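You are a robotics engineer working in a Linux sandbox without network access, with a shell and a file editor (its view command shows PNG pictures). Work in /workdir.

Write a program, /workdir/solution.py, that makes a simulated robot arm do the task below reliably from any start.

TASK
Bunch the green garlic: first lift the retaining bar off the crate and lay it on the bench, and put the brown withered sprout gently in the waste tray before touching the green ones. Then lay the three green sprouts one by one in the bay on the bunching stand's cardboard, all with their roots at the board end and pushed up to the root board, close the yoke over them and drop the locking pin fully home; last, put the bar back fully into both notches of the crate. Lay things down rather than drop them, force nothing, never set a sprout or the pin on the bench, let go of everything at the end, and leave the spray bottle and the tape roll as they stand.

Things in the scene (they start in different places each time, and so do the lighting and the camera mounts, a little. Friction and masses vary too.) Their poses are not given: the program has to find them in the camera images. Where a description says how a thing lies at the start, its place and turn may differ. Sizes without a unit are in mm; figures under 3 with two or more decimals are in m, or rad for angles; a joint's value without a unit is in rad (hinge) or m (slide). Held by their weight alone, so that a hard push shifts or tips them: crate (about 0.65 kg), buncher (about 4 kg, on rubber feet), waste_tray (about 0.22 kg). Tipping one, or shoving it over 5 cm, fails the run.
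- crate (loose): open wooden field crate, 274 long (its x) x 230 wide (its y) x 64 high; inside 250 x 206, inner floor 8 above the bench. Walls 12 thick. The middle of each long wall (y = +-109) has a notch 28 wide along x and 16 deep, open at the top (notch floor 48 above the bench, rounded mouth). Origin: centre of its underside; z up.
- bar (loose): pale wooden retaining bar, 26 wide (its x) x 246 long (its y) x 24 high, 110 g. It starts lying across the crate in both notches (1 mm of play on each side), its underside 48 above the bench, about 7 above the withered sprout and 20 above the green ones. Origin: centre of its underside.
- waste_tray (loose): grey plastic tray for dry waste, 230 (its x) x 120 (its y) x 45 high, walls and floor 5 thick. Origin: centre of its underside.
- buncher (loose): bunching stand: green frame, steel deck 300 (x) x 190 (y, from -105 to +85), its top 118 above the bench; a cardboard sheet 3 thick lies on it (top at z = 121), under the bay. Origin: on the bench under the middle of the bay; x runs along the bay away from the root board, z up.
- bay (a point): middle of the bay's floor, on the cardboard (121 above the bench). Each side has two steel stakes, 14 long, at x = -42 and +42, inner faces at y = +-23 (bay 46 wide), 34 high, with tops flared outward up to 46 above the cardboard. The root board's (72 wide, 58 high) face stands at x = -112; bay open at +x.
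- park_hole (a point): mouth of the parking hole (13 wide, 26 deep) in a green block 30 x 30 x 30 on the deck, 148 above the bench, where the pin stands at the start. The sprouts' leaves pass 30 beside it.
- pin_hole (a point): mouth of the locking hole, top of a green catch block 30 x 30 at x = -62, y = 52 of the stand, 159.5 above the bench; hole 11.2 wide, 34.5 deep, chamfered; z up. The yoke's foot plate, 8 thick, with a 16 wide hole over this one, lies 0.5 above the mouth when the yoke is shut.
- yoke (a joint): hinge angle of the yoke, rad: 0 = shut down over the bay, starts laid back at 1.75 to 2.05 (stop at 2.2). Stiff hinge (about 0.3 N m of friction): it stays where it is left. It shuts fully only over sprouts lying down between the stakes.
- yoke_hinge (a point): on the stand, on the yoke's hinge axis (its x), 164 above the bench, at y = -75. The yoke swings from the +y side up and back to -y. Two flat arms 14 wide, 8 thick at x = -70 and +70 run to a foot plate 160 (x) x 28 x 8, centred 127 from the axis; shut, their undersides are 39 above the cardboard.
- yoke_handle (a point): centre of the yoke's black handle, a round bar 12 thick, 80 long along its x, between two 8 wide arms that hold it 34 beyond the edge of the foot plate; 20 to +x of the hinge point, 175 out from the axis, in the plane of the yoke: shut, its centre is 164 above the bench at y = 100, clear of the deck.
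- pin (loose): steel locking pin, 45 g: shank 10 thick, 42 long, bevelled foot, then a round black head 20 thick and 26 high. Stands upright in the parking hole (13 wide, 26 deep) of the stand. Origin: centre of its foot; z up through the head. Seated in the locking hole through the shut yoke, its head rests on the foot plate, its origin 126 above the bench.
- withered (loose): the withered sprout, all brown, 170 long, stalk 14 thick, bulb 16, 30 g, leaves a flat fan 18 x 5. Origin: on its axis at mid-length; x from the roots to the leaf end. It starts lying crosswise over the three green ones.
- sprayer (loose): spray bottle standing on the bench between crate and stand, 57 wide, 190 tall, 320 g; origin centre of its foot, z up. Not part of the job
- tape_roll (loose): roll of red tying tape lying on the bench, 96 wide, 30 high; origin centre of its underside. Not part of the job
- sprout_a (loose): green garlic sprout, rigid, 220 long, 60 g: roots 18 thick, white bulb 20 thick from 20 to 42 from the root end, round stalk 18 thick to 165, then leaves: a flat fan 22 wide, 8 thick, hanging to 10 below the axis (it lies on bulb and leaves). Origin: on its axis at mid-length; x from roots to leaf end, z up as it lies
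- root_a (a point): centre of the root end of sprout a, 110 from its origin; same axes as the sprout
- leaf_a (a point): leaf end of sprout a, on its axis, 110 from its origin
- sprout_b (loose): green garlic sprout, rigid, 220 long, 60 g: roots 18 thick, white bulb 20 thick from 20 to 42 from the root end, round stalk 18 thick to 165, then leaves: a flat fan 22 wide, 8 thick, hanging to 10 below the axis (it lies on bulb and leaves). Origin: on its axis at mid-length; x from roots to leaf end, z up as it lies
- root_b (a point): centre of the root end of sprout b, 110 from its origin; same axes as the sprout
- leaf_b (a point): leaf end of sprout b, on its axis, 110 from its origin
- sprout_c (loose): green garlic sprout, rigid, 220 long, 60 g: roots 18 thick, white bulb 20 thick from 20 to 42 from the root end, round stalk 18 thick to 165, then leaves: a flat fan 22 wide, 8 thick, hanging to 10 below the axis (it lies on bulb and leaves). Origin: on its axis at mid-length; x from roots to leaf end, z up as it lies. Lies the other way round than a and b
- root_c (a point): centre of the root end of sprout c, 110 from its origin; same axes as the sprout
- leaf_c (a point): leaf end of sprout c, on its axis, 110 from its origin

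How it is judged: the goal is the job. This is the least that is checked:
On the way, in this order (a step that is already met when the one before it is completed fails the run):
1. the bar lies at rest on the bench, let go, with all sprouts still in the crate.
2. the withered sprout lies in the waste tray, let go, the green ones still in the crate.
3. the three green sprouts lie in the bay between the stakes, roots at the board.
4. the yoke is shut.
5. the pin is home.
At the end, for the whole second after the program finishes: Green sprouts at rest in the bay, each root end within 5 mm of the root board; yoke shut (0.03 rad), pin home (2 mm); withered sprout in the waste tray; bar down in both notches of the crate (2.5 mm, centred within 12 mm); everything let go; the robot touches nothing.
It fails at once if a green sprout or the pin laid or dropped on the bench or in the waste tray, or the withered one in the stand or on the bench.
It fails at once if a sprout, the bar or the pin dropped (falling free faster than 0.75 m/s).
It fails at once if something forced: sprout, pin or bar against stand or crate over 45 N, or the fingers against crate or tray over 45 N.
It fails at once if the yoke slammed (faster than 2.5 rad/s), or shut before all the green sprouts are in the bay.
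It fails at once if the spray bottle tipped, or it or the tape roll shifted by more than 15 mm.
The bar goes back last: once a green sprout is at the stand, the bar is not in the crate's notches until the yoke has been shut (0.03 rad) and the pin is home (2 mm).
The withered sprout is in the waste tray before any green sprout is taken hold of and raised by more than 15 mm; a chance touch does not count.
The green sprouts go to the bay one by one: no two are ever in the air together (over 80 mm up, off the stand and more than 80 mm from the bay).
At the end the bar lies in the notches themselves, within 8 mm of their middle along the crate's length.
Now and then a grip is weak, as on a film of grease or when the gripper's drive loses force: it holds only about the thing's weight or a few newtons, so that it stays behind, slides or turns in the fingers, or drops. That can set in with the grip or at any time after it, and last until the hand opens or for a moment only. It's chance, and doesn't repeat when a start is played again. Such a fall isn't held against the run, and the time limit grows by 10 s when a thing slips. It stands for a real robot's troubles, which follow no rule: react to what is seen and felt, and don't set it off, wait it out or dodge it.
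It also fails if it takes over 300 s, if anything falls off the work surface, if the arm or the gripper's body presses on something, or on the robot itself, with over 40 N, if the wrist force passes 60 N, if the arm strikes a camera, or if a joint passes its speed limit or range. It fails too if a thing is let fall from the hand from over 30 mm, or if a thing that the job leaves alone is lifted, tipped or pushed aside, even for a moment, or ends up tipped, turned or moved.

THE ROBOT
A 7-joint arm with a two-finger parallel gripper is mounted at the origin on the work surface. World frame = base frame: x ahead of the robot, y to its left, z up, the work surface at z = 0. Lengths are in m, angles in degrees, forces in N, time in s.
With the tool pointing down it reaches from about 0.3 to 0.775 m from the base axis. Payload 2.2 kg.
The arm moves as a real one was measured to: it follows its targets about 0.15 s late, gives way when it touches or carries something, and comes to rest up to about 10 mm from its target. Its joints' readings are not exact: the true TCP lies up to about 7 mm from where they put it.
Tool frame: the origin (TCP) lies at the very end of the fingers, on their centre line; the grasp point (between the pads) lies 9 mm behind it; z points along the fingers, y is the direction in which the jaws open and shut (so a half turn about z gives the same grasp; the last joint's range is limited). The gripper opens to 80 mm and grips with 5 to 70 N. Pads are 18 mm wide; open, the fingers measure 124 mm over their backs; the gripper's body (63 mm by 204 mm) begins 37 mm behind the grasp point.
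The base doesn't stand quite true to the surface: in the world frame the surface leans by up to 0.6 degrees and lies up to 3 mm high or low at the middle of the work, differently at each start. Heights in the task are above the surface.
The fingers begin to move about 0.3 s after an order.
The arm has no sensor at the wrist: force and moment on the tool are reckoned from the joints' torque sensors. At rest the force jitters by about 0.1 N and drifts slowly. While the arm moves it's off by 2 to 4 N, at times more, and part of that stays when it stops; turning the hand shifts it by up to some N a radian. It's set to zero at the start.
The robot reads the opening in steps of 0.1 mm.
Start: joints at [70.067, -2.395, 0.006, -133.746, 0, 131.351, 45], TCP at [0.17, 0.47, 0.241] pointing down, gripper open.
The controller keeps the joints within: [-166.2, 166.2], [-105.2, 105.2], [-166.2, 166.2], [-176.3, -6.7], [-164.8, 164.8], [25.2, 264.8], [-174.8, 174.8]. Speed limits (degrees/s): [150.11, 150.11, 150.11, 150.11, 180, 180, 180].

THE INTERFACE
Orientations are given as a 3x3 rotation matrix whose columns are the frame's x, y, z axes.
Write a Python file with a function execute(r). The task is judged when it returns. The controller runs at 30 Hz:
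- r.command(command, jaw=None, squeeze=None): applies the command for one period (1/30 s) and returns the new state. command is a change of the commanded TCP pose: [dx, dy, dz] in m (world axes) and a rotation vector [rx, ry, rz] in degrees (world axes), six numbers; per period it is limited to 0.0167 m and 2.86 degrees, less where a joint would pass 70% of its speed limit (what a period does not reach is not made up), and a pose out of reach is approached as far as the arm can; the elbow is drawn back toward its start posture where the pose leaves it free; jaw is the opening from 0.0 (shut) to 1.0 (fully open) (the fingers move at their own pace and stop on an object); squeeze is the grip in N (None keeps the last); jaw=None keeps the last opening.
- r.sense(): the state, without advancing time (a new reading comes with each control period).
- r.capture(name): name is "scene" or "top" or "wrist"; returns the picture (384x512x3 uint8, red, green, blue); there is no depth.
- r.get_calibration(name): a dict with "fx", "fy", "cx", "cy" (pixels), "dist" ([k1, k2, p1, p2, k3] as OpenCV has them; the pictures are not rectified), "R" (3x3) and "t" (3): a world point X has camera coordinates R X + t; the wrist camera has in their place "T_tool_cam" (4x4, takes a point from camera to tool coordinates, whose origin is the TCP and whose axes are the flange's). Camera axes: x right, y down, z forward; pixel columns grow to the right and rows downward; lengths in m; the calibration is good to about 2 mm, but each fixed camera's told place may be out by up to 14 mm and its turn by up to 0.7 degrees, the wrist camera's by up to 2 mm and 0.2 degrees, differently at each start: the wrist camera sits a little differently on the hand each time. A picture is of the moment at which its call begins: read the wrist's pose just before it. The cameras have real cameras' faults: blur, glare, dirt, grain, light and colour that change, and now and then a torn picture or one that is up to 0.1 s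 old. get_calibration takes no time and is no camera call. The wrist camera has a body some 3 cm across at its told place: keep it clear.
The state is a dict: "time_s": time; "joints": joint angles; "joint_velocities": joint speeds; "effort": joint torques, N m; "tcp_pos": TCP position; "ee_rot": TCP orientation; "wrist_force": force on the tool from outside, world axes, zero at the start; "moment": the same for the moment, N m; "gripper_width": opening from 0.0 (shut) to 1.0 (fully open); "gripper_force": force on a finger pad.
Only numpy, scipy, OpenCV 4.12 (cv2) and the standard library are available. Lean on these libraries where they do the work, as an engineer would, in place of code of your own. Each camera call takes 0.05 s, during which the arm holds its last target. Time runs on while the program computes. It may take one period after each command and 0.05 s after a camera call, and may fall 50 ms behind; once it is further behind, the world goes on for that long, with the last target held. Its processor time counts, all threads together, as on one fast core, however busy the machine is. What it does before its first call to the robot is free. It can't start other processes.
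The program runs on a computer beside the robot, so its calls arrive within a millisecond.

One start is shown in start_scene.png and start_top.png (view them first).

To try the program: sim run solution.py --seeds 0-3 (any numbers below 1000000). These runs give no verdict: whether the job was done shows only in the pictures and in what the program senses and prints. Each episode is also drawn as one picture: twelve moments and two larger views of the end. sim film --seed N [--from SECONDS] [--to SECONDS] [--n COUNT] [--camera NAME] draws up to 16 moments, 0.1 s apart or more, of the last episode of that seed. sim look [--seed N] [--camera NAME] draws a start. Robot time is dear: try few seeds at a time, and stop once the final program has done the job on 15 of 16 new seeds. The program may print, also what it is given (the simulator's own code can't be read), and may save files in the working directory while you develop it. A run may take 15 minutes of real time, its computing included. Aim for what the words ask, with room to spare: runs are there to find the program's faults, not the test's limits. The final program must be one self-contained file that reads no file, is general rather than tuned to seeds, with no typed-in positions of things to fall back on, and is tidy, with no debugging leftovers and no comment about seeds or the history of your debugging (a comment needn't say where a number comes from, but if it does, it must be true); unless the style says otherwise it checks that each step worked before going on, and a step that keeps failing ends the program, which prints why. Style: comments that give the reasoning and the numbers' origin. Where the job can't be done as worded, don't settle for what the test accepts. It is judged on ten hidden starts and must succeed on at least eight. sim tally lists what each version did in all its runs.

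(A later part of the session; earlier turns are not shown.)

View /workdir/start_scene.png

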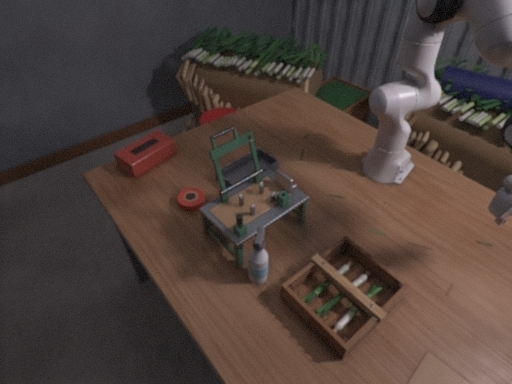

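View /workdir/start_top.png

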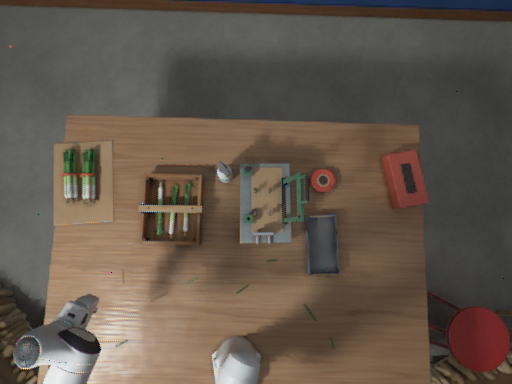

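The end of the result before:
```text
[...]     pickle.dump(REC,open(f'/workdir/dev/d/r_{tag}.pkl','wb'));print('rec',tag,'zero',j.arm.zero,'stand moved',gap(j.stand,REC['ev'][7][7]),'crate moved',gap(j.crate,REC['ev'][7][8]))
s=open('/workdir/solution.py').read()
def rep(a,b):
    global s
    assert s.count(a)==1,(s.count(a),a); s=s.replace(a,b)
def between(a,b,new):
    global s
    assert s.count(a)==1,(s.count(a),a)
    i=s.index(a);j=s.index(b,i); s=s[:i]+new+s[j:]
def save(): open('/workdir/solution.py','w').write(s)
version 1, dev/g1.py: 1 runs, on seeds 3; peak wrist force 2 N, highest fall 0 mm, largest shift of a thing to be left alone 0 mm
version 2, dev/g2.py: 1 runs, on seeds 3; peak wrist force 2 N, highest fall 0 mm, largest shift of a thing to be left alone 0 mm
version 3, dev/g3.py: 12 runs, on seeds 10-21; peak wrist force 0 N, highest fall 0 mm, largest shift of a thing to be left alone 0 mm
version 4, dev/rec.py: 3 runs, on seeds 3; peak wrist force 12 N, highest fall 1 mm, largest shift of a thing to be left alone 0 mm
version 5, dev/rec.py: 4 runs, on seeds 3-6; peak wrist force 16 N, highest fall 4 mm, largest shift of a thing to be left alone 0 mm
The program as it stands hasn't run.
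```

```bash
cd /workdir && sed -n 1400,1720p solution.py
```

```bash
cd /workdir && python3 dev/show.py 28566 t | tail -50; python3 dev/show.py 28566 c 138 152; sim film --seed 4 --from 144 --to 152 --n 16
```

```text
                return
        if offset == 0 and abs(wrap(yaw_of(T) - 45)) > 90:  # either way round will do
            T = T @ at(yaw=180)
        self.pick(WITHERED, T, 14, [offset, -20])
        self.keep_level(self.look(9, 0.2), (0, 0, 34))

    def in_tray(self, T):
        return (np.abs(apply(inv(self.tray) @ T, (-80 * X, 80 * X))) < (112, 55, 30)).all()

    def withered_out(self):
        if self.load is None:
            self.take_withered()
        if self.load is not None:
            held = self.load[1]
            path = self.way_into_tray(*self.plan_tray([-held[0, 3]])[:-1], -held[0, 3], -held[2, 3])
            # It is carried round the stand's near end, over bare bench.
            way = [hand(*(345 * unit(T[:2, 3])), 215) for T in (self.arm.T, self.tray)]
            self.travel(*way, path[0])
            # The way in was checked for an upright elbow, which takes a few seconds to come back.
            for _ in range(40):
                if abs(self.arm.joints[2]) > 2:
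                    self.arm.wait(0.2)
            self.keep_level(self.look(9, 0.2), (0, 0, 34))
            self.enter(*path[1:-1], speed=100)
            self.arm.settle(2, 0.4)
            self.arm.touch(-Z, self.arm.T[2, 3] - self.tray[2, 3], force=3)
            self.let_go(22)
            self.leave(30)
        view = self.look_from(self.tray, 0, -100, 200)
        T = self.see_withered(view, self.tray @ at(z=12), (30, 48), range(-33, 34, 3))
        if T is None or not self.in_tray(T):
            raise Retry("the withered sprout is not in the tray")
        x, y = (inv(self.tray) @ T)[:2, 3]
        return f"at {x:+.0f}, {y:+.0f} mm from its middle"

    # ---- the green sprouts

    def sprouts_in_crate(self):
        """The sprouts that lie on the crate's floor, outer ones first (the middle one needs room)."""
        view = self.look_from(self.crate, 30, 20, 215)
        self.see_crate(view)
        yaws, found = [*range(-24, 25, 2), *range(156, 205, 2)], []
        for score, start in search(view, SPROUT, self.crate @ at(z=18), (24, 92), 2, yaws,
                                   sprout_tints(view), count=3 - len(self.laid)):
            seen = fit([view], SPROUT, start, (2, 2, 0.4, 0, 0.3, 2), (4, 3, 2), self.boxes())
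            if score > 0.6 and seen.quality > 2 * GOOD:  # a sprout lying flat scores about 1.2
                found.append(seen.T)
        return sorted(found, key=lambda T: -abs((inv(self.crate) @ T)[1, 3]))

    def way_into_bay(self, lean, offset, depth=DEPTH):
        """Tool poses, on the stand, that bring the next sprout to its place, 8 short of the board.

        Two lie side by side (46 wide less two stalks leaves each 14 off the middle at most) and
        the third on top. The hand comes down on the side away from the yoke, and the first
        sprout moves over only once the hand is below the yoke's foot plate.
        """
        if not self.laid:
            steps = (18, 240), (4, 178), (2, 143), (-12.5, 141), (-12.5, 131)
        elif len(self.laid) == 1:
            steps = (18, 240), (11, 178), (11.5, 147), (11.5, 135)
        else:
            y = (self.laid[0][1, 3] + self.laid[1][1, 3]) / 2
            steps = (18, 240), (y + 3, 185), (y, 158), (y, 146)
        return [hand(AT_BOARD + 8 + offset, y, z, lean=lean, depth=depth) for y, z in steps]

    def plan_bay(self, offsets):
        """The hand's lean in the bay, and its offset along the sprout.

        Leaning away from the yoke clears it, and for the second sprout lifts the inner finger
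        over the first one. The bottle may stand in the way of that.
        """
        leans = ((13, 16, 10, 7), (18, 14, 10, 6, 2), (6, 9, 12, 3))[len(self.laid)]
        options = sorted(product(leans, offsets), key=lambda o: leans.index(o[0]) + offsets.index(o[1]))
        room = self.room("sprouts")

        def clearance(option, most):
            path = [self.stand @ T for T in self.way_into_bay(*option)]
            path.append(shifted(path[-1], -9 * self.stand[:3, 0]))
            return room.along(path, fingers(24).placed(at(z=-8)).boxes, most)

        return choose(options, clearance, 2, -5, "lay a sprout in the bay")

    def next_sprout(self):
        T = None
        if self.load is None:
            T = self.take_sprout()
        if self.load is not None:
            self.lay_sprout()
            T = self.see_in_bay()
        for _ in range(3):
            if T is None or not self.in_place(T):
                break
            short = T[0, 3] - AT_BOARD
            if short < 2.5:  # 5 is allowed
                self.laid.append(T)
                return f"root {short:.1f} mm from the board, {T[1, 3]:+.0f} mm off the middle"
            self.push_home(T)
            T = self.see_in_bay()
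        raise Retry("the sprout does not lie in its place")

    def take_sprout(self):
        """Pick up the next sprout; if it has fallen right into its place, return its pose instead."""
        found = self.sprouts_in_crate()
        others = [box for T in found for box in SPROUT.placed(T).boxes]
        if len(found) == 3 - len(self.laid):
            T, others = found[0], others[len(SPROUT.boxes):]
        elif self.left_at is None:
            raise Retry("not all sprouts are to be seen in the crate")
        else:
            if abs((inv(self.stand) @ self.left_at)[1, 3]) < 60:
                T = self.see_in_bay()
                if T is not None and self.in_place(T):
                    return T
            laid = [box for T in self.laid for box in SPROUT.placed(self.stand @ T).boxes]
            T = self.find_fallen("green sprout", SPROUT, sprout_tints, (12, 50, 90, 131, 165), others + laid)
        best = self.plan_bay(OFFSETS)[1]
        self.pick(SPROUT, T, 18, sorted(OFFSETS, key=lambda offset: abs(offset - best)), others)
        self.keep_level(self.look(9, 0.2), self.free_in_crate(found))
        return None

    def free_in_crate(self, lying):
        """The outer sprouts are taken first, so there is always room on one side."""
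        ys = [(inv(self.crate) @ T)[1, 3] for T in lying[1:]]
        self.spare = max((50, -50), key=lambda y: min((abs(y - other) for other in ys), default=0))
        return 0, self.spare, 18

    def lay_sprout(self):
        held = self.load[1]
        lean, offset = self.plan_bay([-held[0, 3]])
        path = self.way_into_bay(lean, offset, -held[2, 3])
        # It is turned where it was lifted, and carried round the near side of the bottle, 45
        # above the tallest things on the way.
        bottle, here = ((inv(self.stand) @ T)[:3, 3] for T in (self.bottle, self.arm.T))
        way = [self.stand @ hand(*here[:2], 235)] if here[1] > 100 else []
        if bottle[0] < 160 and 60 < bottle[1] < here[1] - 30:
            way += [self.stand @ hand(bottle[0] - 160, bottle[1] + y, 235, lean=lean) for y in (30, -50)]
        self.travel(*way, self.stand @ path[0])
        view = self.look()
        self.keep_level(view, (0, self.spare, 18))
        self.see_stand(view)
        self.enter(*(self.stand @ T for T in path[1:-1]))
        self.arm.settle(0.9, 0.8)
        self.arm.touch(-self.stand[:3, 0], 14, force=3, speed=18)
        self.arm.firm()
        self.arm.touch(-Z, path[-2][2, 3] - path[-1][2, 3] + 7, force=3.5, speed=18)
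        self.let_go(24)
        self.leave(14)

    def see_in_bay(self):
        """Pose, on the stand, of the newest sprout if it is about where it belongs, else None."""
        view = self.look_from(self.stand, 25, 40, 300)
        self.see_stand(view)
        if not self.laid:
            y, z, span = -4, 131, 11
        elif len(self.laid) == 1:
            y, z, span = self.laid[0][1, 3] + 24, 131, 6
        else:
            y, z, span = (self.laid[0][1, 3] + self.laid[1][1, 3]) / 2, 146, 4
        others = self.boxes(["sprouts"])
        score, start = search(view, SPROUT, self.stand @ at(14, y, z), (20, span), 1, range(-5, 6),
                              sprout_tints(view), others)[0]
        found = fit([view], SPROUT, start, (2, 2, 1, 0, 1, 2), (4, 3, 2), others)
        return inv(self.stand) @ found.T if score > 0.6 and found.quality > 1.5 * GOOD else None

    def in_place(self, T):
        """Between the stakes, and the first one far enough over to leave room for the second."""
        at_stakes = apply(T, (-42 * X, 42 * X))[:, 1]
        return np.abs(at_stakes).max() < 17 and (bool(self.laid) or T[1, 3] < -7)

    def push_home(self, T):
        """Push a sprout up to the board, by its leaf end, with the back of the closed fingers."""
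        room, end = self.room("sprouts"), apply(T, (110 + 14 + 8, 0, 0))
        options = [self.stand @ hand(end[0], end[1] + y, max(end[2] - 9, 124), yaw, lean)
                   for lean, y, yaw in product((0, -8, 8), (0, -5, 5), (90, -90))]

        def path(goal):
            return [shifted(goal, 90 * Z), goal, shifted(goal, (AT_BOARD - T[0, 3] - 10) * self.stand[:3, 0])]

        goal = choose(options, lambda goal, most: room.along(path(goal), (), most), 3, -2, "push a sprout home")
        self.arm.opening = 0
        self.travel(path(goal)[0])
        self.enter(goal)
        self.arm.settle()
        self.arm.touch(-self.stand[:3, 0], T[0, 3] - AT_BOARD + 12, force=4, speed=18)
        self.arm.firm()
        self.arm.move(shifted(self.arm.goal, 6 * self.stand[:3, 0]))
        self.leave(30)
        self.arm.opening = 24

    # ---- yoke and pin

    def swing_yoke(self, end):
        """Hold the handle lightly, so that it can turn in the fingers, and walk it round its arc."""

        def on_handle(angle, above=0.0):
            handle = apply(HINGE @ spin(angle * X), (20, 175, 0))
            # The pitch brings the raised handle within reach. The lean keeps the hand's far
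            # end well above the bottle once the yoke is down.
            return self.stand @ at(z=above) @ hand(*handle, lean=-7, pitch=-10 * min(angle / 90, 1), depth=8)

        self.arm.opening = 36
        self.travel(on_handle(self.yoke, 45))
        self.see_yoke([self.look()], self.yoke + np.arange(-12, 13, 3))
        self.arm.move(on_handle(self.yoke, 20), on_handle(self.yoke), speed=100)
        self.arm.settle(1.0, 1.0)
        self.arm.grip(12, 12)
        self.arm.firm()
        start, stop = self.yoke, max(end, 4)
        steps = int(abs(stop - start) / 28 * 30) + 15  # 42 degrees/s at most; 143 is a slam
        for k in range(1, steps + 1):
            self.yoke = start + (stop - start) * ease(k / steps)
            self.arm.step(on_handle(self.yoke))
            if norm(self.arm.force) > 20:
                self.arm.restart(self.arm.T)
                raise Retry("the yoke does not follow")
        self.arm.settle(2, 0.4)
        if end == 0:  # the last 4 degrees (12 mm) go by touch
            self.arm.touch(-Z, 26, force=5)
            self.yoke = 0.1
        self.arm.jaws(22)
        self.leave(35)

    def shut_yoke(self):
        self.swing_yoke(0)
        view = self.look_from(self.stand, 40, 70, 290)
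        self.see_stand(view)
        self.see_yoke([view], range(0, 13, 2))
        if self.yoke > 1.2:  # 1.7 is allowed
            raise Retry(f"the yoke is still {self.yoke:.1f} degrees open")
        angle, self.yoke = self.yoke, 0
        return f"{angle:.1f} degrees"

    def see_pin(self, place, heights):
        """Pose, on the stand, of the pin if it stands in the hole at `place`, else None."""
        view = self.look_from(self.stand @ place, 20, 20, 115)
        self.see_stand(view)
        starts = [self.stand @ place @ at(z=z) for z in heights]
        found = best_fit([view], PIN, starts, (1.2, 1.2, 0.3 + 2 * (len(heights) > 1), 1, 1, 0),
                         reaches=(6, 4, 3, 2), others=self.boxes(["pin"]))
        return inv(self.stand) @ found.T if found.quality > 1.25 * GOOD else None

    def drop_pin(self):
        part_way = (0, 4, 8, 13, 19, 26, 33)  # up to standing on the mouth
        if self.load is None:
            self.arm.opening = 40
            places = [(PARKED, (0,)), (HOME, part_way)]
            if self.left_at is not None:
                places.sort(key=lambda p: norm((inv(self.stand @ p[0]) @ self.left_at)[:2, 3]))
            self.pin = next((T for T in (self.see_pin(*p) for p in places) if T is not None), None)
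            if self.pin is None:
                raise Retry("the pin stands in neither hole")
            if norm(gap(self.pin, HOME)[:3]) < 3:
                return "it fell home"
            head = self.stand @ hand(*apply(self.pin, (0, 0, 58)), depth=9)
            self.arm.move(shifted(head, 35 * Z), speed=150)
            self.arm.move(head, speed=70)
            self.arm.settle(0.5)
            self.take(PIN, self.stand @ self.pin, 20, 35)
            lift, self.pin = 183 - self.pin[2, 3], None  # its foot 15 over the yoke
            self.leave(lift)
        self.insert_pin()
        self.pin = self.see_pin(HOME, part_way)
        if self.pin is None or self.pin[2, 3] > HOME[2, 3] + 2.5:
            raise Retry("the pin is not home")
        return f"{self.pin[2, 3] - HOME[2, 3]:+.1f} mm"

    def insert_pin(self):
        self.arm.move(self.stand @ at(*HOME[:2, 3], 183) @ inv(self.load[1]), speed=250)
        view = self.look(0.8, 1.4)
        self.see_stand(view)
        # Side slip shows in the shank's outline; small figures are measuring error.
        held = self.load[1]
        found = best_fit([view], PIN, [view.tool @ at(z=z) @ held for z in (0, 5, 10)], (0.5, 0.5, 2, 0.3, 1.5, 0))
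        if found.quality > 1.5 * GOOD and (inv(view.tool) @ found.T)[2, 3] > held[2, 3] + 4:
            held = inv(view.tool) @ found.T
            self.load = PIN, held

        def foot():
            return (inv(self.stand) @ self.arm.T @ held)[2, 3]

        # The chamfers catch about 2 mm; if the pin stops on the block, try round about. Each
        # try starts well above the mouth, as the arm runs straight only once it is under way.
        for aside in [np.zeros(3), *circle(1.8, 0, 4), *circle(2.8, 0, 6)]:
            self.arm.firm()
            self.arm.move(self.stand @ at(*(HOME[:3, 3] + aside)[:2], 178) @ inv(held), speed=80)
            self.arm.settle(0.6, 1.0)
            self.arm.touch(-Z, 178 - 150, force=8, speed=20)
            if foot() < 155:
                break
        else:
            raise Retry("the pin does not find the hole")
        self.arm.soften(X, Y)  # from here on the hole leads
        self.arm.touch(-Z, foot() - HOME[2, 3] + 4, force=7)
        self.let_go(34)
        self.leave(35)

    def run(self):
        self.survey()
        for what, step in (("lay the bar on the bench", self.bar_off),
                           ("put the withered sprout in the tray", self.withered_out),
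                           ("lay the first green sprout in the bay", self.next_sprout),
                           ("lay the second green sprout in the bay", self.next_sprout),
                           ("lay the third green sprout in the bay", self.next_sprout),
                           ("shut the yoke", self.shut_yoke),
                           ("put the pin home", self.drop_pin),
                           ("put the bar back", self.bar_back)):
            self.left_at = None
            self.attempt(what, step)


def execute(r):
    try:
        Job(r).run()
    except (Failed, Retry) as why:
        print(f"Stopped: {why}")
```

```text
 101.8     choose move the arm n=1 room=30.8/15 cpu=0.01 2
 101.8     choose move the arm n=1 room=37.1/15 cpu=0.01 2
 108.5   fit see_load #21 q=0.74 d=[-0.8  0.5  0.2  0.   1.6  0.4] p=[517.8 -83.5 242. ]
 108.5   fit see_stand #21 q=0.61 d=[-0.4  1.2  0.3 -0.  -0.1  0.2] p=[ 509.  -100.     2.8]
 111.3 touch 0.9s (array([-1. ,  0.1,  0. ]), 14) True w=17.1 stand[ -6.6   9.9 143.6] crate[ -36.1 -322.2  143.5]
 112.2 touch 0.9s (array([-0., -0., -1.]), np.float64(19.0)) True w=17.1 stand[ -6.7   9.7 136.7] crate[ -36.2 -322.3  136.6]
 114.2     choose move the arm n=1 room=57.8/15 cpu=0.01 2
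 115.9   fit see_stand #22 q=0.55 d=[ 0.5 -0.9 -0.2  0.1  0.1 -0.2] p=[ 509.4 -100.9    2.6]
 115.9   fit see_in_bay #22 q=0.74 d=[ 0.2  0.6 -0.1 -0.  -0.   0.3] p=[509.1 -92.5 133.5]
 115.9     choose move the arm n=1 room=73.4/15 cpu=0.02 2
 115.9       search see_in_bay [1.29]
 118.6   fit see_crate #23 q=0.47 d=[ 0.5 -0.  -0.1  0.  -0.  -0. ] p=[576.6 225.6   1.1]
 118.6   fit sprouts_in_crate #23 q=0.77 d=[ 0.8  0.  -0.  -0.   0.   0.2] p=[579.7 227.3  19.1]
 118.6     choose lay a sprout in the bay n=1 room=14.4/2 cpu=0.02 (6, -2)
 118.6     choose grip the sprout n=13 room=3.9/2 cpu=0.09 (-2, -6, 7, 0)
 118.6     choose move the arm n=1 room=44.2/15 cpu=0.02 2
 118.6       search see_crate [0.3]
 118.6       search sprouts_in_crate [1.27]
 122.8 touch 1.3s (array([-0., -0., -1.]), np.float64(20.261449538683042)) False w=46.1 stand[ 38.  340.9  10.3] crate[ 1.5  9.6 12.1]
 123.6 grip 0.8s (18, 30) None w=17.1 stand[ 37.9 342.1  10.1] crate[ 1.3 10.8 12. ]
 125.3   fit see_load #24 q=0.61 d=[-1.6  0.5 -0.3  0.  -1.   0.4] p=[578.7 235.6  99.7]
 125.3     choose lay a sprout in the bay n=1 room=14.4/2 cpu=0.02 (6, np.float64(-1.7759034543909138))
 125.3     choose move the arm n=1 room=42.5/15 cpu=0.02 2
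 125.3     choose move the arm n=1 room=38.2/15 cpu=0.02 2
 125.3     choose move the arm n=1 room=33.5/15 cpu=0.01 2
 125.3     choose move the arm n=1 room=36.0/15 cpu=0.01 2
 129.5   fit see_load #25 q=0.59 d=[-1.5  0.3 -0.2  0.  -2.6  0.4] p=[517.2 -83.6 242.1]
 129.5   fit see_stand #25 q=0.63 d=[-0.6  0.   0.3  0.1 -0.1  0.1] p=[ 508.8 -100.8    3. ]
 132.1 touch 0.8s (array([-1. ,  0.1,  0. ]), 14) True w=17.1 stand[ -2.8  -3.2 152.8] crate[ -32.4 -336.3  153. ]
 132.9 touch 0.7s (array([-0., -0., -1.]), np.float64(19.0)) True w=17.1 stand[ -2.9  -3.6 148.5] crate[ -32.5 -336.8  148.7]
 134.7     choose move the arm n=1 room=43.5/15 cpu=0.01 2
 136.1   fit see_stand #26 q=0.56 d=[ 0.5 -0.1 -0.6  0.   0.1 -0. ] p=[ 509.3 -101.     2.4]
 136.1   fit see_in_bay #26 q=0.43 d=[ 0.7 -0.1 -0.2  0.  -0.  -0.1] p=[ 509.7 -102.3  148.2]
 136.1     choose move the arm n=2 room=16.8/15 cpu=0.04 3
 136.1       search see_in_bay [1.07]
 138.6   fit see_yoke #27 q=0.62 d=[ 0.3 -0.1  0.2 -0.5 -0.  -0. ] p=[ 503.5 -176.4  165.9]
 141.1 grip 0.7s (12, 12) None w=11.5 stand[  21.4 -138.   319.4] crate[  -4.4 -471.8  318.1]
 146.3 touch 0.7s (array([-0., -0., -1.]), 26) True w=11.5 stand[ 19.3  99.4 161.6] crate[ -12.1 -233.4  161.9]
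 147.5     choose move the arm n=1 room=39.0/15 cpu=0.01 2
 149.3   fit see_stand #28 q=0.52 d=[-0.4  0.   0.6  0.  -0.  -0.1] p=[ 508.8 -100.9    3. ]
 149.3   fit see_yoke #28 q=0.14 d=[-0.   1.4 -0.1 -5.   0.   0. ] p=[ 502.7 -174.9  166.8]
 149.8     choose move the arm n=1 room=26.2/15 cpu=0.02 2
 151.2   fit see_yoke #29 q=0.12 d=[ 0.1  1.4 -0.1  0.1 -0.  -0. ] p=[ 502.9 -174.9  166.9]
 151.7     choose move the arm n=1 room=26.2/15 cpu=0.01 2
 153.0   fit see_yoke #30 q=0.12 d=[ 0.2  0.2 -0.  -0.2 -0.  -0. ] p=[ 502.9 -176.1  166.7]
 153.5     choose move the arm n=1 room=26.2/15 cpu=0.01 2
 154.8   fit see_yoke #31 q=0.12 d=[ 0.2  0.6 -0.  -0.1  0.  -0. ] p=[ 502.8 -175.7  166.7]
 155.3     choose move the arm n=1 room=26.2/15 cpu=0.01 2
 156.6   fit see_yoke #32 q=0.11 d=[-0.   2.2  0.   0.4 -0.   0. ] p=[ 502.8 -174.1  166.3]
settles [0.9 0.9 0.9 0.7 0.4 0.2 0.9 1.1 0.3 0.8 0.5 0.8 0.4 0.8 0.2 0.1 0.4 0.9 0.8 0.8 0.2 0.6 0.8 0.5 0.9 0.8 0.2 0.9 0.8 0.9 0.9 0.9 0.2 0.8 0.8 0.5 0.7 1.  0.2 0.8 0.4 0.8 0.8 0.8]
picture: /workdir/pics/part_4_4.png
```

View /workdir/pics/part_4_4.png

View /workdir/m2.png

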